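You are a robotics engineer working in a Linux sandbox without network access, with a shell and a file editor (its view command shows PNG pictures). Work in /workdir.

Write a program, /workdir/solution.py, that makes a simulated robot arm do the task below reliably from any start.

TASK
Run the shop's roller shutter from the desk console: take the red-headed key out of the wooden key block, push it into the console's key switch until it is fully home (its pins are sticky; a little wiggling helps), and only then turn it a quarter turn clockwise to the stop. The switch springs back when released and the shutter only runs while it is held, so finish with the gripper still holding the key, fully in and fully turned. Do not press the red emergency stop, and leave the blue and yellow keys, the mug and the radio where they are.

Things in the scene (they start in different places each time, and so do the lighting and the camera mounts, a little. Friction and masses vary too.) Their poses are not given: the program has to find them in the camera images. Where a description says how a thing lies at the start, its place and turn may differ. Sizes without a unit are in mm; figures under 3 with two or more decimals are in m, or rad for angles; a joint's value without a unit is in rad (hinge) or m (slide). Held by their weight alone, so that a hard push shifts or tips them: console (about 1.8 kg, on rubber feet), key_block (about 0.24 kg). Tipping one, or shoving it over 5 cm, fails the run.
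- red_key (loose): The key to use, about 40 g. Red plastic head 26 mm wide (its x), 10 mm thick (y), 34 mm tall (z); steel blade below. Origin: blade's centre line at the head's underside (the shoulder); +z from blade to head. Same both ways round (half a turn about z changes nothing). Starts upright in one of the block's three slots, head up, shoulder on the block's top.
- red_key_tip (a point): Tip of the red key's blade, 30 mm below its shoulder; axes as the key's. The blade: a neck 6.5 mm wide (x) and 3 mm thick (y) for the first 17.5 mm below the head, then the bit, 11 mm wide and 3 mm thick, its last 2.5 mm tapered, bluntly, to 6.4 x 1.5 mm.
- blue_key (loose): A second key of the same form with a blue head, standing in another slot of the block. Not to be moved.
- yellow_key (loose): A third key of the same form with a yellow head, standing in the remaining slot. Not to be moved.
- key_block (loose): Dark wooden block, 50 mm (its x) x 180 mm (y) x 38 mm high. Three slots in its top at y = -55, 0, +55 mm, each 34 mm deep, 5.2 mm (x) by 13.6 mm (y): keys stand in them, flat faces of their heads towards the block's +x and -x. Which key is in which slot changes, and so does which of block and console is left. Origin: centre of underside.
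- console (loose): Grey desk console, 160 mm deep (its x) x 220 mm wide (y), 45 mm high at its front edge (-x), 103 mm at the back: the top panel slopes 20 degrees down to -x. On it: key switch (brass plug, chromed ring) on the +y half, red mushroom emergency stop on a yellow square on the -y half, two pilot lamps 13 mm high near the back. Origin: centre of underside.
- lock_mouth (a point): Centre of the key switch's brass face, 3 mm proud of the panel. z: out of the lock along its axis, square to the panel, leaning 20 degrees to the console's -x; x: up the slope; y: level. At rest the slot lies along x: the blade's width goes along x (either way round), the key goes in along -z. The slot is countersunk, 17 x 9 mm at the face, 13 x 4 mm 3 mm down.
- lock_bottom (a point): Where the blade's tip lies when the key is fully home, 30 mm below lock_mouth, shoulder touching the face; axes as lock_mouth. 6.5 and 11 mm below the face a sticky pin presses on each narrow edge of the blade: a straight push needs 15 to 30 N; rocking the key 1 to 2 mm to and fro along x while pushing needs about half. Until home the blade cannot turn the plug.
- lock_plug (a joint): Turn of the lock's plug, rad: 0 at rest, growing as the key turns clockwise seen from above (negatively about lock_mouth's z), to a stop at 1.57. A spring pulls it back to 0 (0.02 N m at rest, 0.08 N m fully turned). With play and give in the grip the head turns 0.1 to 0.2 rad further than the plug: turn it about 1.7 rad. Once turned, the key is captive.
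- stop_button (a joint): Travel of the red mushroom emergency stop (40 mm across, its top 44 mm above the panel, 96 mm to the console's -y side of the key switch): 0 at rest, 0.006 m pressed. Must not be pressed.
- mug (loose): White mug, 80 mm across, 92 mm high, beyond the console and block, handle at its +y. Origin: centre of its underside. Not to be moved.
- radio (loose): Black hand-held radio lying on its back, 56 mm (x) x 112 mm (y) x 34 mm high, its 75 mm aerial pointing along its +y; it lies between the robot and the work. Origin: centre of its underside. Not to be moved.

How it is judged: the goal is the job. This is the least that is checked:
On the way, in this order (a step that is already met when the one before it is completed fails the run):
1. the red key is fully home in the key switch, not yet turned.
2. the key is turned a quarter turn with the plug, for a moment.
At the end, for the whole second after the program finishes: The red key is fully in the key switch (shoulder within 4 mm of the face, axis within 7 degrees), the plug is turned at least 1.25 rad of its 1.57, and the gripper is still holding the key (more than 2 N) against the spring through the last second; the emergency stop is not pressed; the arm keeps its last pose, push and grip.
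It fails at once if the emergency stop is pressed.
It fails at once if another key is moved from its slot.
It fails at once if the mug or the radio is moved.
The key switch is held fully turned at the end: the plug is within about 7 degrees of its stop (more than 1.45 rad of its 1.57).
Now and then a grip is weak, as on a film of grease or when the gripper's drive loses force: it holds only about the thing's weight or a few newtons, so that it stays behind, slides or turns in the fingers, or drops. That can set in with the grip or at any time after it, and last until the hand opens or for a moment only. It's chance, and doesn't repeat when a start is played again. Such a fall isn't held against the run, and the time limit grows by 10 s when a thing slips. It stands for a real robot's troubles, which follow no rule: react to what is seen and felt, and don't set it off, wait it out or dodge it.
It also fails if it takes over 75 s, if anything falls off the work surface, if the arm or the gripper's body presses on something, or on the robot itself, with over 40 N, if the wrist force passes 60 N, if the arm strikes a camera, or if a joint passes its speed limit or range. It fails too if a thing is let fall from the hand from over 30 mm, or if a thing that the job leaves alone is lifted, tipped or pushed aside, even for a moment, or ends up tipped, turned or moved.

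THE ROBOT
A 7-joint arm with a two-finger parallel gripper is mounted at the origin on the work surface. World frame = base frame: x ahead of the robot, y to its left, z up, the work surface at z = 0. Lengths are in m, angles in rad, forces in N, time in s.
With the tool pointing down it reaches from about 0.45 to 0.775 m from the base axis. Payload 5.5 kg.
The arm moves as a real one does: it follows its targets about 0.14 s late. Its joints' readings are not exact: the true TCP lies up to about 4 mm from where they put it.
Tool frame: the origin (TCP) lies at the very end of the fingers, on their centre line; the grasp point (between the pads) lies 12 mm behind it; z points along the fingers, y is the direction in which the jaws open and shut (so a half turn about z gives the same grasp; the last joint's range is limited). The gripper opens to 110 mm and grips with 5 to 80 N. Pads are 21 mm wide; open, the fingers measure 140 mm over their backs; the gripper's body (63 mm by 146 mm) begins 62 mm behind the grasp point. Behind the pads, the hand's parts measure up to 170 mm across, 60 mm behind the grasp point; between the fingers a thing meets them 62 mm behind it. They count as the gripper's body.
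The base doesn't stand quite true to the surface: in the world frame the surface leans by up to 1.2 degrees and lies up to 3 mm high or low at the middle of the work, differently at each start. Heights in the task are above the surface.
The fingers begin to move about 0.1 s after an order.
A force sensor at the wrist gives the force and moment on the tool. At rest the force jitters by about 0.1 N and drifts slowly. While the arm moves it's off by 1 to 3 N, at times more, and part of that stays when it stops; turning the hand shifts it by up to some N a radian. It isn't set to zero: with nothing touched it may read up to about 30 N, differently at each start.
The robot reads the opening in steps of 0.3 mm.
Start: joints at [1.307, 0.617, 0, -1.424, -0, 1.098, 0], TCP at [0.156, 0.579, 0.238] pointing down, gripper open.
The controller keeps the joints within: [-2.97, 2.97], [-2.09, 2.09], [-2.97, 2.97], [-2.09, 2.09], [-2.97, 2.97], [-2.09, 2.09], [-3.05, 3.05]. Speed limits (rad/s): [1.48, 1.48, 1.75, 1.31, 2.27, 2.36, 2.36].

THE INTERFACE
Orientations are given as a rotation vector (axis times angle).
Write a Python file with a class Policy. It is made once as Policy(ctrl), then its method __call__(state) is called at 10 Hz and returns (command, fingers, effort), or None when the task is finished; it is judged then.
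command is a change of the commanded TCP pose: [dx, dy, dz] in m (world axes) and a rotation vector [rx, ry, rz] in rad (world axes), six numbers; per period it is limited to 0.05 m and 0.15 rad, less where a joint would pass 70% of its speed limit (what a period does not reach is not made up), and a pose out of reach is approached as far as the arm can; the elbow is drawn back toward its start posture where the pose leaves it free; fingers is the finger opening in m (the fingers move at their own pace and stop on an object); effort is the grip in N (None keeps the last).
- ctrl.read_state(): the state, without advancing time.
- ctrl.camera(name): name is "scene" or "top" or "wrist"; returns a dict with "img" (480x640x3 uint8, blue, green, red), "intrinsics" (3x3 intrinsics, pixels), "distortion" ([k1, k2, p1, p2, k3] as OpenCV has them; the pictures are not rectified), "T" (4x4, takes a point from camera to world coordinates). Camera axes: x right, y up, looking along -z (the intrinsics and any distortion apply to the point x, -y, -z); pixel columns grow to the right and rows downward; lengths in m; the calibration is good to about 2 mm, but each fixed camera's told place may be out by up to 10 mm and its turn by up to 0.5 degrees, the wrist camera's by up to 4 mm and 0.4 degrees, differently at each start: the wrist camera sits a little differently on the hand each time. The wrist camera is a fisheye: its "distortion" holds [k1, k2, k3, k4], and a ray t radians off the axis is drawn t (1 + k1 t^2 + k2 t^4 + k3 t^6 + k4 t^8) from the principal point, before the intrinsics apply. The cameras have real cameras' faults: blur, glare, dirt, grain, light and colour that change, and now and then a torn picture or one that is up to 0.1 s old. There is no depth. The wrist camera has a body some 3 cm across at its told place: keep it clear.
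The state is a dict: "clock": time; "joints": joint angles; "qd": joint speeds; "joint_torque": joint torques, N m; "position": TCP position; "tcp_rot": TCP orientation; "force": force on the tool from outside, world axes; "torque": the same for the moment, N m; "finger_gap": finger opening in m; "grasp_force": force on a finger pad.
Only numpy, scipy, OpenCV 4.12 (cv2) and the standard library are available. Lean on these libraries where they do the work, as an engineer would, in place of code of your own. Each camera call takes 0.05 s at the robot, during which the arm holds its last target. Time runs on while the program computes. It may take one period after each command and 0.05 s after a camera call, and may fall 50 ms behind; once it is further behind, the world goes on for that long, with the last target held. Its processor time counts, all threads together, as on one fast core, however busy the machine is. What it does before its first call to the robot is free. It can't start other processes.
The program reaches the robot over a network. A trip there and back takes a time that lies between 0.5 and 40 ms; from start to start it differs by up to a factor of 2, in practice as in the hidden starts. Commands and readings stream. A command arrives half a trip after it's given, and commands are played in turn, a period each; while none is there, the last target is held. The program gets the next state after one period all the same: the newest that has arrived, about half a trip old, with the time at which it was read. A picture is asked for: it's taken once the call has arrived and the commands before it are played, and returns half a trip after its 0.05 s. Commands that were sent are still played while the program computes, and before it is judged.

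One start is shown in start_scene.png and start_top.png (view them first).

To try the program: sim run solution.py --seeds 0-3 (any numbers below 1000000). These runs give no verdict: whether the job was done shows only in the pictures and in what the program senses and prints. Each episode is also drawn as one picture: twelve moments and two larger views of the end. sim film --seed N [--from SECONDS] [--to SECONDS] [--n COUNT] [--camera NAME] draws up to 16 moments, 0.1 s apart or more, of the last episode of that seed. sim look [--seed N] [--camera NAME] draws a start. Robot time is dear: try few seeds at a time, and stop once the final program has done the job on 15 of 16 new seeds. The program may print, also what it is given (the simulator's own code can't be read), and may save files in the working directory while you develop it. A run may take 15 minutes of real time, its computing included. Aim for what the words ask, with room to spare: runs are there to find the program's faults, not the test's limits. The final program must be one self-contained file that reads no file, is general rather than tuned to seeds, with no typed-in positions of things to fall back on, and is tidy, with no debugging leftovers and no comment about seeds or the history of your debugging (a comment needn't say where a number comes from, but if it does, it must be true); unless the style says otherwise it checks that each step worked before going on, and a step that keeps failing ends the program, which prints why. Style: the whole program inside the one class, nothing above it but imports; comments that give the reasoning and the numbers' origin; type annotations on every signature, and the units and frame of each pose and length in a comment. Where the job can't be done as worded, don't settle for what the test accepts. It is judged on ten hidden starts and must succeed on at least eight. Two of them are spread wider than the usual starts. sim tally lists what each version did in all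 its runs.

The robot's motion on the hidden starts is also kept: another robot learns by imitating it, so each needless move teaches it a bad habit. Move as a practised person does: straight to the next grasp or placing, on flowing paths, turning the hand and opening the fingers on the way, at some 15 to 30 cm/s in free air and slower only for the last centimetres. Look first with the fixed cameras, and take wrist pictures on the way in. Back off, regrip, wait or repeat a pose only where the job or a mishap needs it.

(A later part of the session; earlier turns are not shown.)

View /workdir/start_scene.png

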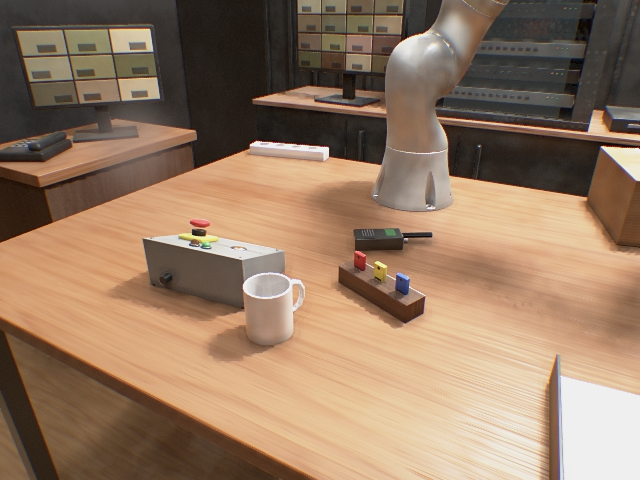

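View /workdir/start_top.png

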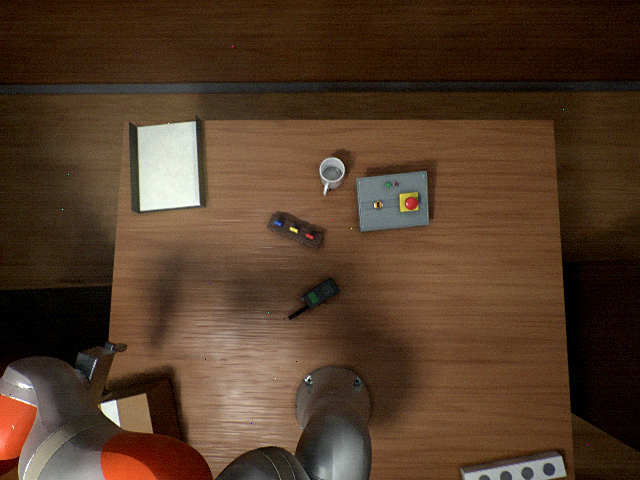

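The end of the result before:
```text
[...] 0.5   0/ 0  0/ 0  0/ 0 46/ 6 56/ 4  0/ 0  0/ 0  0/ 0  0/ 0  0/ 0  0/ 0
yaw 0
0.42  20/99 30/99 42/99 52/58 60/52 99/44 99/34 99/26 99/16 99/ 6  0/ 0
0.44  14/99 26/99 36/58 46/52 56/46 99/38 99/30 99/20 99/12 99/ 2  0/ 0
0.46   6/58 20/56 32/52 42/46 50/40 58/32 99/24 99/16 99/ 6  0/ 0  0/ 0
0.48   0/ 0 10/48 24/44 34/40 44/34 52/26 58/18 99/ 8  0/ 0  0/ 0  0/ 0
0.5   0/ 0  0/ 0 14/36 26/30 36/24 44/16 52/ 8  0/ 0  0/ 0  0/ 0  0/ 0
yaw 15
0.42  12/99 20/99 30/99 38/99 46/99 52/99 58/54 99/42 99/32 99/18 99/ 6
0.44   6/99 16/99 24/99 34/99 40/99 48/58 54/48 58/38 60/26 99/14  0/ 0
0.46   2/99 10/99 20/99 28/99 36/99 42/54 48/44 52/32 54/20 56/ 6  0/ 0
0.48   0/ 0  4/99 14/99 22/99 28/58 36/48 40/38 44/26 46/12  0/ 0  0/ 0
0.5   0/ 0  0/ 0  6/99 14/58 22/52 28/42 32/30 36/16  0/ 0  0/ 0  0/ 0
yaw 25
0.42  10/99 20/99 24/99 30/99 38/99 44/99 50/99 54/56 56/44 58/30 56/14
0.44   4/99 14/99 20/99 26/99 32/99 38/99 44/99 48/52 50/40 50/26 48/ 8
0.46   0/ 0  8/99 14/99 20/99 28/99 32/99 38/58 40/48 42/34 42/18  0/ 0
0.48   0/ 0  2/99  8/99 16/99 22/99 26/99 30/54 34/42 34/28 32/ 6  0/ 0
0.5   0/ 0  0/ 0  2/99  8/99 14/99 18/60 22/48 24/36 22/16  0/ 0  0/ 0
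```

```bash
cd /workdir && cat -n solution.py | sed -n 1,420p
```

```bash
cd /workdir && cat -n solution.py | sed -n '421,$p'; cat devtail.py go show.py tb.py
```

```text
     1	import itertools
     2	from typing import Any, Callable, Generator, Optional, Sequence
     3	
     4	import cv2
     5	import numpy as np
     6	from scipy.interpolate import BSpline
     7	from scipy.ndimage import gaussian_filter1d
     8	from scipy.spatial.transform import Rotation
     9	
    10	
    11	class Policy:
    12	    """Take the red key from its block, push it home in the key switch, turn it and hold it.
    13	
    14	    Lengths are in m, angles in rad, forces in N. A pose is a 4x4 matrix; unless a comment
    15	    names another frame it takes the thing's own coordinates to the world's.
    16	    """
    17	
    18	    class Failure(Exception):
    19	        """A step that keeps failing; ends the program."""
    20	
    21	    Command = tuple[np.ndarray, float, float]
    22	    Steps = Generator[Command, None, Any]
    23	    View = dict[str, Any]
    24	    Box = tuple[Sequence[float], Sequence[float]]
    25	    Mark = tuple[str, np.ndarray, float]
    26	
    27	    PERIOD = 0.1
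    28	    SLOPE = np.radians(20)
    29	    BLADE = 0.030
    30	    GOOD_FIT = 0.4
    31	    BIT = 0.0225
    32	    SLOTS = (-0.055, 0.0, 0.055)
    33	    BLOCK_TOP = 0.038
    34	    GRIP_HEIGHT = 0.026
    35	    OPENING = 0.044
    36	    EFFORT = 17.0
    37	    TURN_EFFORT = 35.0
    38	    TURN = 1.78
    39	    SPEED = 0.28
    40	    ACCEL = 0.6
    41	    LEVER = 0.22
    42	    JOINT_SPEED = np.array([1.48, 1.48, 1.75, 1.31, 2.27, 2.36, 2.36])
    43	    SHOULDER = np.array([0.0, 0.0, 0.36])
    44	    WRIST = np.array([0.0, 0.0, -0.2835])
    45	    INSERTING = ((0.045, 0.0), (0.0, 0.0))
    46	    TURNING = ((0.0, 0.0), (0.0, 0.6), (0.0, 1.2), (0.0, TURN))
    47	    SENSOR = np.array([0.0, 0.0, -0.2025])
    48	    REACH = (0.417, 0.805)
    49	
    50	    def __init__(self, ctrl: Any) -> None:
    51	        cv2.setNumThreads(1)
    52	        self.ctrl = ctrl
    53	        self.state = ctrl.read_state()
    54	        self.target = self._hand()
    55	        self.fingers = self.OPENING
    56	        self.effort = self.EFFORT
    57	        self.side = self.angle = 0.0
    58	        self.speed = 0.0
    59	        self.bias = np.zeros(6)
    60	        self.mount = np.eye(4)
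    61	        self.told_mount = np.eye(4)
    62	        self.hand_views: list[Policy.View] = []
    63	        self.block = np.eye(4)
    64	        self.lock = np.eye(4)
    65	        self.grip = np.eye(4)
    66	        self.order: tuple[str, ...] = ()
    67	        self.script = self._job()
    68	
    69	    def __call__(self, state: dict[str, Any]) -> Optional[Command]:
    70	        self.state = state
    71	        try:
    72	            return next(self.script, None)
    73	        except self.Failure as why:
    74	            print(f"Stopped: {why}")
    75	            return None
    76	
    77	    # ------------------------------------------------------------------ geometry
    78	
    79	    @staticmethod
    80	    def _pose(shift: Sequence[float] = (0, 0, 0), turn: Sequence[float] = (0, 0, 0)) -> np.ndarray:
    81	        pose = np.eye(4)
    82	        pose[:3, :3] = cv2.Rodrigues(np.array(turn, float))[0]
    83	        pose[:3, 3] = shift
    84	        return pose
    85	
    86	    @staticmethod
    87	    def _apply(pose: np.ndarray, points: Any) -> np.ndarray:
    88	        return np.asarray(points) @ pose[:3, :3].T + pose[:3, 3]
    89	
    90	    @staticmethod
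    91	    def _change(a: np.ndarray, b: np.ndarray) -> np.ndarray:
    92	        return np.r_[b[:3, 3] - a[:3, 3], Rotation.from_matrix(b[:3, :3] @ a[:3, :3].T).as_rotvec()]
    93	
    94	    def _moved(self, pose: np.ndarray, change: np.ndarray) -> np.ndarray:
    95	        moved = self._pose(turn=change[3:]) @ pose
    96	        moved[:3, 3] = pose[:3, 3] + change[:3]
    97	        return moved
    98	
    99	    def _hand(self) -> np.ndarray:
   100	        return self._pose(self.state["position"], self.state["tcp_rot"])
   101	
   102	    def _grasp(self, lean: float, side: float = 0.0) -> np.ndarray:
   103	        return (self._pose((0, 0, self.GRIP_HEIGHT), (0, 0, side))
   104	                @ self._pose(turn=(0, lean, 0)) @ np.diag([-1.0, 1, -1, 1]) @ self._pose((0, 0, 0.012)))
   105	
   106	    def _lock_on_console(self) -> np.ndarray:
   107	        return self._pose((0, 0, 0.074), (0, -self.SLOPE, 0)) @ self._pose((-0.005, 0.048, 0.003))
   108	
   109	    def _key_in_block(self, way: int) -> np.ndarray:
   110	        slot = self.SLOTS[self.order.index("red")]
   111	        return self.block @ self._pose((0, slot, self.BLOCK_TOP), (0, 0, way * np.pi / 2))
   112	
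   113	    # ------------------------------------------------------------------ pictures
   114	
   115	    def _picture(self, name: str) -> View:
   116	        view = dict(self.ctrl.camera(name))
   117	        if name == "wrist":
   118	            view["hand"] = view["T"] @ np.linalg.inv(self.told_mount)
   119	            view["gap"] = self.state["finger_gap"]
   120	            view["smooth"] = cv2.GaussianBlur(np.sqrt(view["img"].astype(np.float32) + 8), (0, 0), 0.8)
   121	        return view
   122	
   123	    @staticmethod
   124	    def _project(view: View, camera: np.ndarray, points: np.ndarray) -> np.ndarray:
   125	        x, y, z = np.moveaxis((points - camera[:3, 3]) @ camera[:3, :3] * [1, -1, -1], -1, 0)
   126	        k, matrix = view["distortion"], view["intrinsics"]
   127	        radius = np.hypot(x, y) + 1e-12
   128	        if len(k) == 4:
   129	            angle = np.arctan2(radius, z)
   130	            scale = angle * np.polyval([*k[::-1], 1], angle ** 2) / radius
   131	        else:
   132	            scale = np.polyval([k[4], k[1], k[0], 1], (radius / z) ** 2) / z
   133	        return np.stack([x * scale * matrix[0, 0] + matrix[0, 2], y * scale * matrix[1, 1] + matrix[1, 2]], -1)
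   134	
   135	    @staticmethod
   136	    def _colours(image: np.ndarray) -> dict[str, np.ndarray]:
   137	        b, g, r = cv2.split(cv2.GaussianBlur(cv2.medianBlur(image, 3).astype(np.float32), (0, 0), 1.0))
   138	        level = np.maximum(np.maximum(r, g), b) + 50
   139	        maps = {"red": (r - g - 1.5 * np.maximum(g - b, 0)) / level,
   140	                "yellow": (g - b - 1.5 * np.abs(r - g)) / level,
   141	                "blue": (b - 0.5 * np.maximum(r, g) - 0.5 * r) / level}
   142	        spots = {name: cv2.morphologyEx(np.maximum(value, 0), cv2.MORPH_TOPHAT, np.ones((71, 71), np.uint8))
   143	                 for name, value in maps.items()}
   144	        return {**spots, "grey": maps["blue"]}
   145	
   146	    def _search(self, views: list[View], guesses: list[tuple[float, list[Mark]]], centre: np.ndarray,
   147	                half: Sequence[float], cell: float) -> tuple[np.ndarray, int, float]:
   148	        nx, ny = (round(h / cell) for h in half)
   149	        rim = round(max(np.hypot(*p[:2]) for _, p, _ in guesses[0][1]) / cell) + 1
   150	        x, y = np.meshgrid(centre[0] + cell * np.arange(-nx - rim, nx + rim + 1),
   151	                           centre[1] + cell * np.arange(-ny - rim, ny + rim + 1), indexing="ij")
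   152	        layers: dict[tuple[str, float], np.ndarray] = {}
   153	        best = (np.eye(4), 0, -np.inf)
   154	        for index, (yaw, marks) in enumerate(guesses):
   155	            cos, sin = np.cos(yaw), np.sin(yaw)
   156	            score = np.zeros((2 * nx + 1, 2 * ny + 1), np.float32)
   157	            for colour, (px, py, pz), weight in marks:
   158	                layer = (colour, round(pz / (2 * cell)) * 2 * cell)
   159	                if layer not in layers:
   160	                    plane = np.dstack([x, y, np.full_like(x, centre[2] + layer[1])])
   161	                    layers[layer] = sum(
   162	                        cv2.remap(v["colours"][colour], self._project(v, v["T"], plane).astype(np.float32),
   163	                                  None, cv2.INTER_LINEAR) for v in views if colour in v["colours"])
   164	                i, j = rim + round((cos * px - sin * py) / cell), rim + round((sin * px + cos * py) / cell)
   165	                score += weight * layers[layer][i:i + 2 * nx + 1, j:j + 2 * ny + 1]
   166	            _, peak, _, (j, i) = cv2.minMaxLoc(score)
   167	            if peak > best[2]:
   168	                best = (self._pose((x[i + rim, 0], y[0, j + rim], centre[2]), (0, 0, yaw)), index, peak)
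   169	        return best
   170	
   171	    def _search_block(self, views: list[View], yaws: np.ndarray, centre: np.ndarray,
   172	                      half: Sequence[float], cell: float) -> float:
   173	        orders = list(itertools.permutations(("red", "yellow", "blue")))
   174	        guesses = [(yaw, [(colour, np.array([0, y, 0.064]), 1.0) for colour, y in zip(order, self.SLOTS)])
   175	                   for yaw in yaws for order in orders]
   176	        self.block, index, score = self._search(views, guesses, centre, half, cell)
   177	        self.order = orders[index % len(orders)]
   178	        return score
   179	
   180	    def _search_console(self, views: list[View], yaws: np.ndarray, centre: np.ndarray,
   181	                        half: Sequence[float], cell: float) -> float:
   182	        marks = [("red", (0.01 * a, -0.096 + 0.01 * b, 0.038), 0.25) for a in (-1, 1) for b in (-1, 1)]
   183	        marks += [("yellow", (0.024 * a, -0.096 + 0.024 * b, 0.004), 0.25) for a in (-1, 1) for b in (-1, 1)]
   184	        for sign, along, (out, weight) in itertools.product((-1, 1), (-0.8, -0.4, 0.4, 0.8),
   185	                                                            ((-0.006, 0.15), (0.006, -0.15))):
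   186	            marks += [("grey", (0.005 + sign * (0.085 + out), -0.048 + along * 0.11, -0.003), weight),
   187	                      ("grey", (0.005 + along * 0.085, -0.048 + sign * (0.11 + out), -0.003), weight)]
   188	        lock = self._lock_on_console()
   189	        marks = [(colour, self._apply(lock, point), weight) for colour, point, weight in marks]
   190	        console, _, score = self._search(views, [(yaw, marks) for yaw in yaws], centre, half, cell)
   191	        self.lock = console @ lock
   192	        return score
   193	
   194	    @staticmethod
   195	    def _line(a: Sequence[float], b: Sequence[float], count: int) -> np.ndarray:
   196	        span = np.subtract(b, a)
   197	        return np.c_[a + np.outer((np.arange(count) + 0.7) / (count + 0.4), span),
   198	                     np.tile(span / np.linalg.norm(span), (count, 1))]
   199	
   200	    @staticmethod
   201	    def _circle(centre: Sequence[float], radius: float) -> np.ndarray:
   202	        a = np.linspace(0, 2 * np.pi, 24, endpoint=False)
   203	        return np.c_[centre + radius * np.c_[np.cos(a), np.sin(a), 0 * a], -np.sin(a), np.cos(a), 0 * a]
   204	
   205	    def _rectangle(self, x: Sequence[float], y: Sequence[float], z: float, count: int) -> np.ndarray:
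   206	        corners = [(x[0], y[0], z), (x[1], y[0], z), (x[1], y[1], z), (x[0], y[1], z)]
   207	        return np.vstack([self._line(corners[i - 1], corners[i], count) for i in range(4)])
   208	
   209	    def _outline(self, box: Box, eye: np.ndarray, count: int) -> np.ndarray:
   210	        ahead = np.array([box[0] - eye, eye - box[1]]) / np.linalg.norm(eye - np.mean(box, 0))
   211	        edges = []
   212	        for axis, s, t in itertools.product(range(3), (0, 1), (0, 1)):
   213	            i, j = (axis + 1) % 3, (axis + 2) % 3
   214	            if ahead[s, i] * ahead[t, j] < 0 or min(ahead[s, i], ahead[t, j]) > 0.25:
   215	                a, b = np.array(box)
   216	                a[i] = b[i] = box[s][i]
   217	                a[j] = b[j] = box[t][j]
   218	                edges.append(self._line(a, b, count // 3 if axis == 2 else count))
   219	        return np.vstack(edges)
   220	
   221	    @staticmethod
   222	    def _hidden(eye: np.ndarray, points: np.ndarray, boxes: list[Box]) -> np.ndarray:
   223	        cuts = (np.array(boxes)[:, :, None] - eye) / (points - eye + 1e-12)
   224	        return (cuts.min(1).max(2).clip(min=0) < cuts.max(1).min(2).clip(max=0.99)).any(0)
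   225	
   226	    def _unhidden(self, view: View, pose: np.ndarray, edges: np.ndarray, margin: float) -> np.ndarray:
   227	        near, far, wide = view["gap"] / 2 - margin, view["gap"] / 2 + 0.015 + margin, 0.0105 + margin
   228	        boxes = [((-0.025 - margin / 2, -0.074, -0.135), (0.03, 0.074, -0.077)),
   229	                 ((-wide, near, -0.08), (wide, far, margin)), ((-wide, -far, -0.08), (wide, -near, margin))]
   230	        points = self._apply(np.linalg.inv(view["hand"]) @ pose, edges[:, :3])
   231	        return edges[~self._hidden(self.mount[:3, 3], points, boxes)]
   232	
   233	    def _edge_offsets(self, view: View, camera: np.ndarray, edges: np.ndarray,
   234	                      window: float) -> tuple[np.ndarray, np.ndarray, np.ndarray]:
   235	        pixels = self._project(view, camera, edges[:, :3])
   236	        along = self._project(view, camera, edges[:, :3] + 1e-4 * edges[:, 3:]) - pixels
   237	        along /= np.linalg.norm(along, axis=1, keepdims=True)
   238	        normal = along[:, ::-1] * [1, -1]
   239	        steps = 0.5 * np.arange(-int(4 * window) - 2, int(4 * window) + 3)
   240	        scan = pixels[:, None] + steps[:, None] * normal[:, None]
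   241	        profile = sum(cv2.remap(view["smooth"], (scan + k * along[:, None]).astype(np.float32), None,
   242	                                cv2.INTER_LINEAR, borderMode=cv2.BORDER_REPLICATE) for k in (-1.5, 0, 1.5)) / 3
   243	        slope = np.linalg.norm(profile[:, 2:] - profile[:, :-2], axis=2)
   244	        before, here, after, steps = slope[:, :-2], slope[:, 1:-1], slope[:, 2:], steps[2:-2]
   245	        merit = (here >= np.maximum(before, after)) * here * np.exp(-0.5 * (steps / window) ** 2)
   246	        pick = (np.arange(len(edges)), merit.argmax(1))
   247	        a, b, c = before[pick], here[pick], after[pick]
   248	        offset = steps[pick[1]] + 0.25 * np.clip((a - c) / (a - 2 * b + c - 1e-9), -1, 1)
   249	        inside = (np.abs(pixels - [320, 240]) < [315, 235]).all(1)
   250	        weight = inside * (merit[pick] > 0) * b ** 2 / (b ** 2 + 0.4 ** 2)
   251	        motion = np.stack([((self._project(view, camera, edges[:, :3] + 1e-5 * axis) - pixels) * normal).sum(1)
   252	                           for axis in np.eye(3)], 1) / 1e-5
   253	        return np.c_[motion, np.cross(edges[:, :3], motion)], offset, weight
   254	
   255	    def _fit(self, sights: list[tuple[View, np.ndarray, np.ndarray]], guess: np.ndarray,
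   256	             spread: Sequence[float], windows: Sequence[float]) -> tuple[np.ndarray, float]:
   257	        prior, change = np.array(spread) ** -2.0, np.zeros(6)
   258	        for window in windows:
   259	            back = np.linalg.inv(guess @ self._pose(change[:3], change[3:]))
   260	            rows = [self._edge_offsets(view, back @ camera, edges, window) for view, camera, edges in sights]
   261	            jacobian, offset, weight = (np.concatenate(column) for column in zip(*rows))
   262	            miss = offset
   263	            for scale in (1.0, 0.4, 0.4, 0.4):
   264	                weighted = jacobian.T * weight / (1 + (miss / (scale * window)) ** 2) / 2
   265	                step = np.linalg.solve(weighted @ jacobian + np.diag(prior), weighted @ offset - prior * change)
   266	                miss = offset - jacobian @ step
   267	            change += step
   268	        return guess @ self._pose(change[:3], change[3:]), float(np.mean(weight * (np.abs(miss) < 1)))
   269	
   270	    def _hand_edges(self, gap: float) -> np.ndarray:
   271	        edges = [self._line((-0.0244, -0.0708, -0.0772), (-0.0244, 0.0708, -0.0772), 30)]
   272	        for s in (-1, 1):
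   273	            pad, back = s * gap / 2, s * (gap / 2 + 0.0146)
   274	            edges += [self._line((-0.0244, s * 0.0708, -0.0772), (-0.0244, s * 0.0711, -0.0972), 8),
   275	                      self._line((-0.0102, pad, 0), (-0.0102, back, 0), 10),
   276	                      self._line((-0.0102, back, 0), (-0.0102, back, -0.045), 12),
   277	                      self._line((-0.0106, pad, 0), (0.0106, pad, 0), 8),
   278	                      self._line((0.0106, pad, 0), (0.0106, pad, -0.025), 6)]
   279	        return np.vstack(edges)
   280	
   281	    def _calibrate(self, view: View) -> float:
   282	        self.hand_views.append(view)
   283	        back = np.linalg.inv(self.told_mount)
   284	        sights = []
   285	        for seen in self.hand_views:
   286	            edges = self._hand_edges(seen["gap"])
   287	            sights.append((seen, np.eye(4), np.c_[self._apply(back, edges[:, :3]), edges[:, 3:] @ back[:3, :3].T]))
   288	        error, quality = self._fit(sights, np.eye(4), [0.002] * 3 + [0.0035] * 3, (10, 7, 5, 3, 2, 1.5))
   289	        self.mount = self.told_mount @ np.linalg.inv(error)
   290	        return quality
   291	
   292	    def _see_block(self, first: bool) -> float:
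   293	        view = self._picture("wrist")
   294	        if len(self.hand_views) < 2:
   295	            self._calibrate(view)
   296	        view["T"] = view["hand"] @ self.mount
   297	        view["colours"] = self._colours(view["img"])
   298	        eye = self._apply(np.linalg.inv(self.block), view["T"][:3, 3])
   299	        marks = []
   300	        for (colour, y), end in itertools.product(zip(self.order, self.SLOTS), (-1, 1)):
   301	            z = 0.039 if end * (eye[1] - y) > 0.013 else 0.071
   302	            marks += [(colour, np.array([0, y + end * 0.010, z]), 1.0), (colour, np.array([0, y + end * 0.016, z]), -1.0),
   303	                      (colour, np.array([end * 0.002, y, 0.071]), 0.5), (colour, np.array([end * 0.010, y, 0.071]), -0.5)]
   304	        yaws = np.arctan2(self.block[1, 0], self.block[0, 0]) + np.linspace(-0.12, 0.12, 13)
   305	        guess, _, _ = self._search([view], [(yaw, marks) for yaw in yaws], self.block[:3, 3] * [1, 1, not first],
   306	                                   (0.03, 0.03), 0.0015)
   307	        eye = self._apply(np.linalg.inv(guess), view["T"][:3, 3])
   308	        heads = [((-0.0048, y - 0.0127, 0.0383), (0.0048, y + 0.0127, 0.0717)) for y in self.SLOTS]
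   309	        edges = np.vstack([self._outline(((-0.025, -0.09, 0), (0.025, 0.09, self.BLOCK_TOP)), eye, 24)]
   310	                          + [self._outline(head, eye, 8) for head in heads])
   311	        edges = self._unhidden(view, guess, edges[~self._hidden(eye, edges[:, :3], heads)], 0.003)
   312	        block, quality = self._fit([(view, view["T"], edges)], guess, [0.005] * 3 + [0.008, 0.008, 0.05],
   313	                                   (5, 4, 3, 2, 1.5))
   314	        if quality < self.GOOD_FIT or abs(block[2, 3]) > 0.015:
   315	            return False
   316	        self.block = block
   317	        head = self._apply(self._key_in_block(1), [(x, 0, 0.034) for x in (-0.006, 0, 0.006)])
   318	        u, v = self._project(view, view["T"], head).round().astype(int).T
   319	        if view["colours"]["red"][v.clip(0, 479), u.clip(0, 639)].mean() < 0.08:
   320	            raise self.Failure("the red key is not in its slot")
   321	        return True
   322	
   323	    def _see_lock(self, first: bool) -> float:
   324	        view = self._picture("wrist")
   325	        view["T"] = view["hand"] @ self.mount
   326	        self._see_slide(view, np.arange(-0.3, 0.31, 0.03))
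   327	        yaw = np.arctan2(-self.lock[0, 1], self.lock[1, 1])
   328	        if first:
   329	            view["colours"] = self._colours(view["img"])
   330	            centre = (self.lock @ np.linalg.inv(self._lock_on_console()))[:3, 3]
   331	            self._search_console([view], yaw + np.linspace(-0.12, 0.12, 9), centre, (0.03, 0.03), 0.002)
   332	            yaw = np.arctan2(-self.lock[0, 1], self.lock[1, 1])
   333	        eye = self._apply(np.linalg.inv(self.lock), view["T"][:3, 3])
   334	        edges = np.vstack([self._rectangle((-0.0802, 0.0902), (-0.158, 0.062), -0.003, 30),
   335	                           self._rectangle((-0.0292, 0.0292), (-0.1252, -0.0668), 0.0046, 12),
   336	                           self._circle((0, 0, 0), 0.0118)])
   337	        edges = edges[~self._hidden(eye, edges[:, :3], [((-0.02, -0.116, 0.028), (0.02, -0.076, 0.04))])]
   338	        edges = self._unhidden(view, self.lock, np.vstack([edges, self._circle((0, -0.096, 0.0342), 0.02)]), 0.006)
   339	        level = self._pose(self.lock[:3, 3], (0, 0, yaw)) @ self._pose(turn=(0, -self.SLOPE, 0))
   340	        lock, quality = self._fit([(view, view["T"], edges)], level, [0.008] * 3 + [0.01, 0.01, 0.05],
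   341	                                  (10, 7, 5, 3, 2, 1.5))
   342	        if quality < self.GOOD_FIT:
   343	            return False
   344	        self.lock = lock
   345	        return True
   346	
   347	    def _match_key(self, view: View, keys: np.ndarray, odds: Any = 1.0) -> bool:
   348	        eye = self.mount[:3, 3]
   349	        angles = np.radians(np.arange(0, 48, 0.1))
   350	        fan = np.stack(np.broadcast_arrays(eye[0] + 0.145 * np.sin(angles), np.linspace(-0.002, 0.003, 9)[:, None],
   351	                                           eye[2] + 0.145 * np.cos(angles)), -1)
   352	        b, g, r = cv2.remap(view["img"], self._project(view, self.mount, fan).astype(np.float32), None,
   353	                            cv2.INTER_LINEAR).mean(0).T
   354	        rise = gaussian_filter1d(np.maximum(r - g - 1.5 * np.maximum(g - b, 0), 0) / (r + 25), 3, order=1)
   355	        corners = np.array(list(itertools.product((-0.011, 0.011), (-0.003, 0.003), (0.002, 0.032), (1,))))
   356	        x, _, z = np.moveaxis((keys @ corners.T)[:, :3] - eye[:, None], 1, 0)
   357	        seen, rounding = np.arctan2(x, z), 0.002 / np.hypot(x, z)
   358	        far = np.minimum((seen + rounding).max(1), np.arctan2(-0.0244 - eye[0], -0.0772 - eye[2]))
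   359	        score = odds * (np.interp((seen - rounding).min(1), angles, rise) - np.interp(far, angles, rise))
   360	        if score.max() < 0.008:
   361	            return False
   362	        self.grip = np.linalg.inv(keys[score.argmax()])
   363	        return True
   364	
   365	    def _see_slide(self, view: View, tilts: Sequence[float] = (0.0,)) -> bool:
   366	        slides = np.tile(np.eye(4), (161, 1, 1))
   367	        slides[:, 2, 3] = np.linspace(-0.02, 0.02, 161)
   368	        pads = self._pose((0, 0, -0.012))
   369	        swings = np.array([pads @ self._pose(turn=(0, tilt, 0)) @ np.linalg.inv(pads) for tilt in tilts])
   370	        keys = (swings @ np.linalg.inv(self.grip))[:, None] @ slides
   371	        odds = np.outer(np.where(np.abs(tilts) < 0.01, 1.0, 0.7), 1 - 10 * np.abs(slides[:, 2, 3]))
   372	        return self._match_key(view, keys.reshape(-1, 4, 4), odds.ravel())
   373	
   374	    def _see_lean(self, height: float) -> bool:
   375	        view = self._picture("wrist")
   376	        back = np.linalg.inv(view["hand"]) @ self.lock
   377	        keys = [back @ self._pose((0, 0, max(height, 0.016 * abs(lean)) - self.BIT), (0, -lean, 0))
   378	                @ self._pose((0, 0, self.BIT)) for lean in np.arange(-0.04, 0.42, 0.01)]
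   379	        return self._match_key(view, np.array(keys))
   380	
   381	    # ------------------------------------------------------------------ motion
   382	
   383	    def _joint_share(self, change: np.ndarray) -> float:
   384	        frame, columns = np.eye(4), []
   385	        axes = np.array([(0, 0, 1), (0, 1, 0), (0, 0, 1), (0, -1, 0), (0, 0, 1), (0, 1, 0), (0, 0, 1)], float)
   386	        for angle, link, axis in zip(self.state["joints"], (0, 0.36, 0, 0.42, 0, 0.4, 0), axes):
   387	            frame = frame @ self._pose((0, 0, link), angle * axis)
   388	            spin = frame[:3, :3] @ axis
   389	            columns.append(np.r_[np.cross(spin, self.state["position"] - frame[:3, 3]), spin])
   390	        rates = np.linalg.lstsq(np.transpose(columns), change, rcond=None)[0] / self.PERIOD
   391	        return float(np.max(np.abs(rates) / self.JOINT_SPEED))
   392	
   393	    def _step(self, goal: np.ndarray) -> Steps:
   394	        wrist = self._apply(goal, self.WRIST) - self.SHOULDER
   395	        radius = np.hypot(*wrist[:2])
   396	        allowed = np.clip(radius, *np.sqrt(np.maximum(np.square(self.REACH) - wrist[2] ** 2, 0)))
   397	        change = self._change(self.target, goal)
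   398	        change[:2] += wrist[:2] * (allowed / radius - 1)
   399	        change /= max(1.0, self._joint_share(change) / 0.58, np.linalg.norm(change[3:]) / 0.14)
   400	        self.target = self._moved(self.target, change)
   401	        yield change, self.fingers, self.effort
   402	
   403	    def _hold(self, periods: int) -> Steps:
   404	        for _ in range(periods):
   405	            yield from self._step(self.target)
   406	
   407	    def _follow(self, path: list[np.ndarray], end_speed: float, slow_start: float = 0.0,
   408	                check: Optional[Callable[[], bool]] = None) -> Steps:
   409	        changes = np.array([self._change(a, b) for a, b in zip(path, path[1:])])
   410	        lengths = np.hypot(np.linalg.norm(changes[:, :3], axis=1),
   411	                           0.7 * self.LEVER * np.linalg.norm(changes[:, 3:], axis=1)) + 1e-9
   412	        marks = np.r_[0, np.cumsum(lengths)]
   413	        done = 0.0
   414	        while done < marks[-1] - 1e-6:
   415	            i = np.searchsorted(marks, done, "right") - 1
   416	            share = self._joint_share(changes[i] / lengths[i] * self.PERIOD)
   417	            left = max(marks[-1] - done - self.speed * self.PERIOD / 2, 0.0)
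   418	            self.speed = min(self.speed + self.ACCEL * self.PERIOD, 0.1 if done < slow_start else self.SPEED,
   419	                             np.sqrt(max(end_speed, 0.02) ** 2 + 1.4 * self.ACCEL * left), 0.55 / share)
   420	            done = min(done + self.speed * self.PERIOD, marks[-1])
```

```text
   421	            i = min(np.searchsorted(marks, done, "right") - 1, len(lengths) - 1)
   422	            yield from self._step(self._moved(path[i], changes[i] * (done - marks[i]) / lengths[i]))
   423	            if check is not None and not check():
   424	                self.speed = 0.0
   425	                return False
   426	        self.speed = end_speed
   427	        return True
   428	
   429	    def _curve(self, via: list[np.ndarray], goal: np.ndarray, straight: float = 0.0) -> list[np.ndarray]:
   430	        corners = np.array([self.target[:3, 3], *via, goal[:3, 3]])
   431	        degree = min(2, len(corners) - 1)
   432	        knots = np.r_[[0] * degree, np.linspace(0, 1, len(corners) - degree + 1), [1] * degree]
   433	        points = BSpline(knots, corners, degree)(np.linspace(0, 1, 60))
   434	        run = np.r_[0, np.cumsum(np.linalg.norm(np.diff(points, axis=0), axis=1))]
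   435	        share = np.clip((run - straight) / max(0.93 * run[-1] - straight, 1e-6), 0, 1)
   436	        turn = self._change(self.target, goal)[3:]
   437	        return [self._moved(self.target, np.r_[point - corners[0], turn * (1 - np.cos(np.pi * s)) / 2])
   438	                for point, s in zip(points, share)]
   439	
   440	    def _close_in(self, goal: Callable[[], np.ndarray], axis: np.ndarray, see: Callable[[bool], float],
   441	                  gate: float, end_speed: float, what: str, check: Optional[Callable[[], bool]] = None) -> Steps:
   442	        agreed, last, ticks = False, None, 0
   443	        self.speed = 0.0
   444	        while check is None or check():
   445	            if not agreed and ticks % 3 == 0:
   446	                good = see(last is None)
   447	                if good and last is not None:
   448	                    shift = self._change(last, goal())[:3]
   449	                    agreed = np.linalg.norm(np.cross(shift, axis)) < 0.0012 and abs(shift @ axis) < 0.003
   450	                last = goal() if good else None
   451	            if ticks > 50:
   452	                raise self.Failure(f"no steady fix on the {what}, or it is out of reach")
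   453	            ticks += 1
   454	            change = self._change(self.target, goal())
   455	            height = -change[:3] @ axis
   456	            change[:3] += height * axis
   457	            aside = np.linalg.norm(change[:3])
   458	            if agreed and height < 1e-4 and aside < 3e-4:
   459	                astray = self._change(self._hand(), self.target)
   460	                if np.linalg.norm(np.cross(astray[:3], axis)) < 0.0015 and np.linalg.norm(astray[3:]) < 0.02:
   461	                    return True
   462	                yield from self._hold(4)
   463	                self.target = self._hand()
   464	                continue
   465	            left = height - (0.0 if agreed and aside < 0.003 else gate)
   466	            speed = np.clip(np.sqrt(end_speed ** 2 + 0.3 * max(left, 0)), 0, 0.09)
   467	            change *= min(0.7, 0.008 / max(aside, 1e-9))
   468	            change[:3] -= axis * np.clip(left, 0, speed * self.PERIOD)
   469	            yield from self._step(self._moved(self.target, change))
   470	        return False
   471	
   472	    # ------------------------------------------------------------------ the job
   473	
   474	    def _room(self, hand: np.ndarray) -> float:
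   475	        distance = np.linalg.norm(self._apply(hand, self.WRIST) - self.SHOULDER)
   476	        return min(distance - self.REACH[0], self.REACH[1] - distance)
   477	
   478	    def _lock_room(self, grip: np.ndarray, stops: Sequence[tuple[float, float]]) -> float:
   479	        return min(self._room(self.lock @ self._pose((0, 0, height), (0, 0, -turn)) @ grip) for height, turn in stops)
   480	
   481	    def _survey(self) -> None:
   482	        wrist = self._picture("wrist")
   483	        self.told_mount = self.mount = np.linalg.inv(self._hand()) @ wrist["T"]
   484	        self._calibrate(wrist)
   485	        for _ in range(4):
   486	            top, scene = self._picture("top"), self._picture("scene")
   487	            top["colours"] = self._colours(top["img"])
   488	            scene["colours"] = {name: cv2.dilate(value, np.ones((9, 9), np.uint8))
   489	                                for name, value in self._colours(scene["img"]).items() if name != "grey"}
   490	            self.order = ()
   491	            area = (np.array([0.58, 0.0, 0.0]), (0.24, 0.48), 0.004)
   492	            if min(self._search_block([top, scene], np.radians(np.arange(-68, 69, 4)), *area),
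   493	                   self._search_console([top, scene], np.radians(np.arange(-45, 46, 3)), *area)) > 0.6:
   494	                return
   495	        raise self.Failure("the fixed cameras do not show the key block and the console")
   496	
   497	    def _plan(self) -> tuple[float, int]:
   498	        leans = np.radians(np.arange(0, 31, 2.5))
   499	        lean = next((a for a in leans if self._lock_room(self._grasp(a), self.INSERTING + self.TURNING) > 0.01), None)
   500	        if lean is None:
   501	            lean = next((a for a in leans if self._lock_room(self._grasp(a), self.INSERTING) > 0.012), leans[-1])
   502	        rooms = {way: self._room(self._key_in_block(way) @ self._grasp(lean)) for way in (1, -1)}
   503	        return lean, 1 if rooms[1] > min(0.008, rooms[-1]) else -1
   504	
   505	    def _wrench(self) -> np.ndarray:
   506	        return np.r_[self.state["force"], self.state["torque"]]
   507	
   508	    def _felt(self) -> tuple[np.ndarray, float]:
   509	        force, moment = np.split(self._wrench() - self.bias, 2)
   510	        lever = self._apply(self._hand(), self.SENSOR) - self.lock[:3, 3]
   511	        return force @ self.lock[:3, :3], float((moment + np.cross(lever, force)) @ self.lock[:3, 2])
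   512	
   513	    def _width(self) -> float:
   514	        return 0.026 if self.side else 0.010
   515	
   516	    def _holding(self) -> bool:
   517	        return self.state["finger_gap"] > self._width() - 0.003
   518	
   519	    def _firm(self) -> bool:
   520	        return abs(self.state["finger_gap"] - self._width()) < 0.002 and self.state["grasp_force"] > 8
   521	
   522	    def _shoulder(self, hand: np.ndarray) -> np.ndarray:
   523	        return (np.linalg.inv(self.lock) @ hand @ np.linalg.inv(self.grip))[:3, 3]
   524	
   525	    def _open(self, opening: float) -> Steps:
   526	        self.fingers = opening
   527	        for _ in range(8):
   528	            yield from self._hold(1)
   529	            if self.state["finger_gap"] > opening - 0.002:
   530	                return
   531	
   532	    def _close(self) -> Steps:
   533	        for _ in range(3):
   534	            self.fingers = 0.0
   535	            for _ in range(8):
   536	                yield from self._hold(1)
   537	                if self._firm():
   538	                    return True
   539	            if not self._holding():
   540	                return False
   541	            yield from self._open(self._width() + 0.008)
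   542	        return False
   543	
   544	    def _fetch(self, lean: float, way: int) -> Steps:
   545	        up = np.array([0.0, 0.0, 1.0])
   546	        self.fingers, self.effort, self.side, self.grip = self.OPENING, self.EFFORT, 0.0, self._grasp(lean)
   547	
   548	        def grasp() -> np.ndarray:
   549	            return self._key_in_block(way) @ self.grip
   550	
   551	        gate = self._moved(grasp(), np.r_[0.09 * up, 0, 0, 0])
   552	        a, b = self.target[:3, 3], gate[:3, 3]
   553	        via = []
   554	        if np.linalg.norm((a - b)[:2]) > 0.03:
   555	            middle = (a + b) / 2
   556	            middle[:2] *= (np.hypot(*a[:2]) + np.hypot(*b[:2])) / 2 / np.hypot(*middle[:2])
   557	            middle[2] = 0.22
   558	            via = [middle, b + 0.06 * up]
   559	        yield from self._follow(self._curve(via, gate), 0.09)
   560	        yield from self._close_in(grasp, up, self._see_block, 0.03, 0.02, "key block")
   561	        return (yield from self._close())
   562	
   563	    def _mouth(self) -> np.ndarray:
   564	        return self.lock @ self._pose((0, 0, self.BLADE + 0.004)) @ self.grip
   565	
   566	    def _carry(self) -> Steps:
   567	        up, axis = np.array([0.0, 0.0, 1.0]), self.lock[:3, 2]
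   568	        gate = self._moved(self._mouth(), np.r_[0.056 * axis, 0, 0, 0])
   569	        a, top = self.target[:3, 3], gate[:3, 3] + 0.04 * axis
   570	        path = self._curve([a + 0.03 * up, a + 0.08 * up, np.r_[a[:2], top[2]], top], gate, 0.06)
   571	        return (yield from self._follow(path, 0.08, 0.025, self._holding))
   572	
   573	    def _regrip(self, lean: float, side: float) -> Steps:
   574	        height = max(self._shoulder(self._hand())[2], 0.0)
   575	        self.effort = self.EFFORT
   576	        if height > 0.012:
   577	            self.fingers = self._width() + 0.006
   578	            yield from self._hold(1)
   579	            if not (yield from self._close()):
   580	                return False
   581	            self._see_lean(height)
   582	        else:
   583	            key = self.lock @ self._pose((0, 0, height))
   584	            yield from self._open(0.07 if side or self.side else 0.018)
   585	            old = np.array([self._lean(), self.side])
   586	            offset = self._change(key @ self._grasp(*old), self.target)
   587	            path = [self._moved(key @ self._grasp(*(old + s * ([lean, side] - old))), (1 - s) * offset)
   588	                    for s in np.linspace(0, 1, 20)]
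   589	            self.side, self.grip = side, self._grasp(lean, side)
   590	            yield from self._follow(path, 0.0)
   591	            yield from self._hold(2)
   592	            if not side and self._see_lean(height):
   593	                key = self.target @ np.linalg.inv(self.grip)
   594	                self.grip = max((self._grasp(lean + extra) for extra in np.arange(0, 0.4, 0.04)),
   595	                                key=lambda grip: min(self._room(key @ grip), 0.001))
   596	                yield from self._follow([self.target, key @ self.grip], 0.0)
   597	                yield from self._hold(1)
   598	            self.bias = self._wrench()
   599	            if not (yield from self._close()):
   600	                return False
   601	        leaning = np.linalg.inv(self.lock) @ self.target @ np.linalg.inv(self.grip)
   602	        print("lean", np.degrees(np.arcsin(leaning[0, 2])), height)
   603	        height = self._apply(leaning, (0, 0, -self.BIT))[2] + self.BIT
   604	        if not self.side:
   605	            yield from self._follow([self.target, self.lock @ self._pose((0, 0, height + 0.0005)) @ self.grip], 0.0, 1.0)
   606	        return True
   607	
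   608	    def _lean(self) -> float:
   609	        back = -self.grip[:3, 2]
   610	        return float(np.arctan2(back[0] * np.cos(self.side) + back[1] * np.sin(self.side), back[2]))
   611	
   612	    def _push(self) -> Steps:
   613	        at = self._shoulder(self.target)
   614	        stalled, look_at = 0, min(0.014, at[2] - 0.005)
   615	        for tick in range(120):
   616	            force, _ = self._felt()
   617	            height = self._shoulder(self._hand())[2]
   618	            if not self._holding():
   619	                return "lost"
   620	            if height < 0.0035 and force[2] > 5 and at[2] > height - 0.0015:
   621	                return "home"
   622	            if stalled > 20:
   623	                break
   624	            fingertips = self._apply(np.linalg.inv(self.lock) @ self.target, [(-0.0105, 0, 0), (0.0105, 0, 0)])
   625	            spent = fingertips[:, 2].min() < 0.002 or at[2] < -0.0045
   626	            if height < look_at or spent:
   627	                yield from self._hold(2 if spent else 0)
   628	                self._see_slide(self._picture("wrist"))
   629	                at, height = self._shoulder(self.target), self._shoulder(self._hand())[2]
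   630	                if spent:
   631	                    return "home" if height < 0.0015 else "slid"
   632	                if height > 0.012 and self._apply(self.grip, (0, 0, -0.012))[2] < self.GRIP_HEIGHT - 0.012:
   633	                    return "slid"
   634	                look_at = height - 0.007 if height > 0.008 else -np.inf
   635	            stalled = stalled + 1 if force[2] > 12 else 0
   636	            at[:2] += np.clip(force[:2] * 2e-5, -3e-4, 3e-4)
   637	            pace = np.clip(at[2] - 0.001, 0.00035, 0.0016)
   638	            at[2] -= pace * np.clip(1 - force[2] / 26, -0.2, 1) * (0.3 if force[2] > 8 else 1)
   639	            rock = 0.001 * np.sin(np.pi / 2 * tick) if force[2] > 8 and 0.008 < height < 0.026 else 0.0
   640	            yield from self._step(self.lock @ self._pose(at + [rock, 0, 0]) @ self.grip)
   641	        return "stuck"
   642	
   643	    def _turning_grasp(self) -> tuple[float, float]:
   644	        options = [(lean, side) for lean in np.radians(np.arange(0, 51, 2.5)) for side in (0.0, np.pi / 2)
   645	                   if side or lean < np.radians(46)]
   646	        return max(options, key=lambda option: min(self._lock_room(self._grasp(*option), self.TURNING), 0.005))
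   647	
   648	    def _twist(self, goal: float, torques: list[float]) -> Steps:
   649	        at = self._shoulder(self.target)
   650	        pace = 0.0
   651	        while self.angle != goal:
   652	            force, torque = self._felt()
   653	            left = goal - self.angle
   654	            if left > 0 and not self._firm():
   655	                return False
   656	            torques.append(torque)
   657	            pace = min(pace + 0.03, 0.11, 0.02 + 0.35 * abs(left))
   658	            at += np.clip((force - [0, 0, 4]) * [1.5e-5, 1.5e-5, 6e-6], -2e-4, 2e-4)
   659	            while True:
   660	                angle = goal if abs(left) <= pace else self.angle + np.sign(left) * pace
   661	                pose = self.lock @ self._pose(at, (0, 0, -angle)) @ self.grip
   662	                if self._joint_share(self._change(self.target, pose)) < 0.55 or pace < 0.01:
   663	                    break
   664	                pace *= 0.8
   665	            self.angle = angle
   666	            yield from self._step(pose)
   667	        return True
   668	
   669	    def _turn(self) -> Steps:
   670	        self.effort = self.TURN_EFFORT
   671	        torques: list[float] = []
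   672	        for extra in (0.0, 0.06, 0.12):
   673	            if not (yield from self._twist(self.TURN + extra, torques)):
   674	                break
   675	            held = []
   676	            for _ in range(4):
   677	                yield from self._hold(1)
   678	                held.append(self._felt()[1])
   679	            print(self.state["clock"], "turned", self.angle, np.array(torques[-7:]), np.array(held), self.state["finger_gap"], self.state["grasp_force"], self._shoulder(self._hand()) * 1e3)
   680	            if self._firm() and np.mean(held[1:]) > min(torques[-6:]) + 0.035:
   681	                return True
   682	        yield from self._twist(0.0, [])
   683	        yield from self._hold(2)
   684	        return False
   685	
   686	    def _work_lock(self) -> Steps:
   687	        outcome = "outside"
   688	        for _ in range(8):
   689	            if outcome == "stuck":
   690	                back = (0.07 - self._shoulder(self.target)[2]) * self.lock[:3, 2]
   691	                yield from self._follow([self.target, self._moved(self.target, np.r_[back, 0, 0, 0])], 0.0, 0.05)
   692	                yield from self._hold(2)
   693	            if outcome in ("outside", "stuck"):
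   694	                if not (yield from self._close_in(self._mouth, self.lock[:3, 2], self._see_lock, 0.008, 0.015,
   695	                                                  "key switch", self._holding)):
   696	                    return False
   697	                self.bias = self._wrench()
   698	            outcome = yield from self._push()
   699	            print(self.state["clock"], outcome, self._shoulder(self._hand()) * 1e3, self._apply(self.grip, (0, 0, -0.012)) * 1e3, np.degrees(self._lean()), self._felt()[0])
   700	            if outcome == "lost":
   701	                return False
   702	            if outcome == "stuck" and self._shoulder(self._hand())[2] > 0.008:
   703	                continue
   704	            grasp = (self._lean(), self.side)
   705	            if outcome == "home":
   706	                if self._lock_room(self.grip, self.TURNING) > 0 and self._firm() and (yield from self._turn()):
   707	                    return True
   708	                grasp = self._turning_grasp()
   709	            if not (yield from self._regrip(*grasp)):
   710	                return False
   711	            outcome = "inside"
   712	        raise self.Failure("the key will not go home and turn to the stop")
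   713	
   714	    def _job(self) -> Steps:
   715	        self._survey()
   716	        lean, way = self._plan()
   717	        print("plan", np.degrees(lean), way, self.block[:2, 3], self.lock[:3, 3])
   718	        for _ in range(4):
   719	            if (yield from self._fetch(lean, way)) and (yield from self._carry()) and (yield from self._work_lock()):
   720	                print("done")
   721	                return
   722	            print(self.state["clock"], "lost")
   723	        raise self.Failure("the key keeps slipping away")


import pickle as _pk, time as _tm
_Base = Policy; np.set_printoptions(precision=3,suppress=True)
class Policy(_Base):
    def __init__(s, ctrl):
        s.log = []; s.pics = []; s.ident = None; s.out=None
        super().__init__(ctrl)
    def _picture(s, name):
        v = super()._picture(name)
        if name == 'top' and s.ident is None: s.ident = int(v['T'][0, 3] * 1e5); print('id', s.ident)
        s.pics.append(dict(name=name, t=s.state['clock'], img=v['img'], T=v['T'].copy(), intrinsics=v['intrinsics'], distortion=v['distortion'], hand=v.get('hand'), gap=v.get('gap'), mount=s.mount.copy(), lock=s.lock.copy(), block=s.block.copy(), grip=s.grip.copy(), order=s.order))
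        return v
    def _fit(s, sights, guess, spread, windows):
        r = super()._fit(sights, guess, spread, windows)
        s.pics[-1].setdefault('fits', []).append((sights[-1][1], sights[-1][2], guess, r))
        return r
    def __call__(s, st):
        t0 = _tm.process_time()
        r = super().__call__(st)
        g = s.script; names = []
        while g is not None and getattr(g, 'gi_frame', None) is not None: names.append(g.gi_code.co_name); g = g.gi_yieldfrom
        s.log.append(dict(st=st, target=s.target.copy(), lock=s.lock.copy(), grip=s.grip.copy(), bias=s.bias.copy(), fingers=s.fingers, where='/'.join(n for n in names[1:] if n != '_step'), cpu=_tm.process_time() - t0))
        if s.out is None: s.out = open(f'/workdir/d/r{s.ident}.pk', 'wb')
        _pk.dump((s.log, s.pics), s.out); s.out.flush(); s.log = []; s.pics = []
        return r
cat solution.py devtail.py > dev.py; sim run dev.py --seeds $1 | grep -v drawn
import pickle,sys,numpy as np,cv2
from solution import Policy as P
from scipy.spatial.transform import Rotation as R
np.set_printoptions(precision=1,suppress=True,linewidth=200,floatmode='fixed',sign=' ')
from load import load
log,pics=load(sys.argv[1])
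t0=float(sys.argv[2]) if len(sys.argv)>2 else 99;t1=float(sys.argv[3]) if len(sys.argv)>3 else 99
inv=np.linalg.inv
for l in log:
    s=l['st']
    if not t0<=s['clock']<=t1: continue
    H=P._pose(s['position'],s['tcp_rot']);K=inv(l['lock'])@H@inv(l['grip']);Kc=inv(l['lock'])@l['target']@inv(l['grip'])
    w=np.r_[s['force'],s['torque']]-l['bias'];Rl=l['lock'][:3,:3]
    print('%.2f'%s['clock'],l['where'][-22:],'cmd',Kc[:3,3]*1e3,'at',K[:3,3]*1e3,'%.2f'%-R.from_matrix(K[:3,:3]).as_rotvec()[2],'F',w[:3]@Rl,'M',w[3:]@Rl*100,'g %.1f %.1f'%(s['finger_gap']*1e3,s['grasp_force']),'q4 %.2f'%s['joints'][3])
t=[]
for p in pics:
    if p['name']!='wrist': continue
    im=cv2.resize(p['img'],None,fx=2,fy=2,interpolation=cv2.INTER_CUBIC)
    for cam,e,g,(T,q) in p.get('fits',[]):
        print('t %.2f q %.2f'%(p['t'],q),T[:3,3]*1e3,R.from_matrix(T[:3,:3]).as_euler('ZYX',degrees=True))
        for u,v in P._project(p,inv(T)@cam,e[:,:3]): cv2.circle(im,(int(2*u+1),int(2*v+1)),1,(0,255,0),-1)
    im=im[280:760,400:880].copy();cv2.putText(im,'%.1f'%p['t'],(5,20),0,.7,(255,255,255),2);t.append(im)
k=int(sys.argv[4]) if len(sys.argv)>4 else 0;t=t[k:k+16]
while len(t)%4:t.append(t[0]*0)
cv2.imwrite('a.png',np.vstack([np.hstack(t[i:i+4]) for i in range(0,len(t),4)]))
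import glob,numpy as np,cv2,time,sys
from load import load
from solution import Policy as B
np.set_printoptions(precision=1,suppress=True,linewidth=200)
class P(B):
    def __init__(s): s.hand_views=[0,0];cv2.setNumThreads(1)
    def _picture(s,n):
        v=dict(s.p);v["smooth"] = cv2.GaussianBlur(np.sqrt(v["img"].astype(np.float32) + 8), (0, 0), 0.8);s.v=v;return v
    def _fit(s,sights,*a):
        s.e=sights[-1][2];s.g=a[0];return super()._fit(sights,*a)
rng=np.random.default_rng(0);t=[]
for f in sorted(glob.glob('d/r*.pk'),key=lambda f:-__import__('os').path.getmtime(f))[:int(sys.argv[1])]:
    log,pics=load(f[3:-3]);W=[p for p in pics if p['name']=='wrist' and .04<p['gap']<.05][:2]
    for k,p in enumerate(W):
        s=P();s.p=p;s.mount=W[-1]['mount'];s.order=p['order'];o=[];t0=time.time()
        for i in range(8):
            s.block=W[0]['block']@s._pose(np.r_[rng.uniform(-.012,.012,2),rng.uniform(-.006,.006)]*(i>0),(0,0,rng.uniform(-.05,.05)*(i>0)))
            q=s._see_block(i==0);o.append(np.r_[s.block[:3,3]*1e3,q*100,np.degrees(np.arctan2(s.block[1,0],s.block[0,0]))])
            if i==0 and k==0:
                im=cv2.resize(p['img'],None,fx=2,fy=2,interpolation=cv2.INTER_CUBIC)
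                for u,v in s._project(p,np.linalg.inv(s.block)@s.v['T'],s.e[:,:3]): cv2.circle(im,(int(2*u+1),int(2*v+1)),1,(0,255,0),-1)
                t.append(im[160:760,490:730])
        o=np.array(o);print(f[3:-3],k,o[0],'dev',np.abs(o-np.median(o,0)).max(0),'%.3f'%((time.time()-t0)/8))
while len(t)%8:t.append(t[0]*0)
cv2.imwrite('a.png',np.vstack([np.hstack(t[i:i+8]) for i in range(0,len(t),8)]))
```

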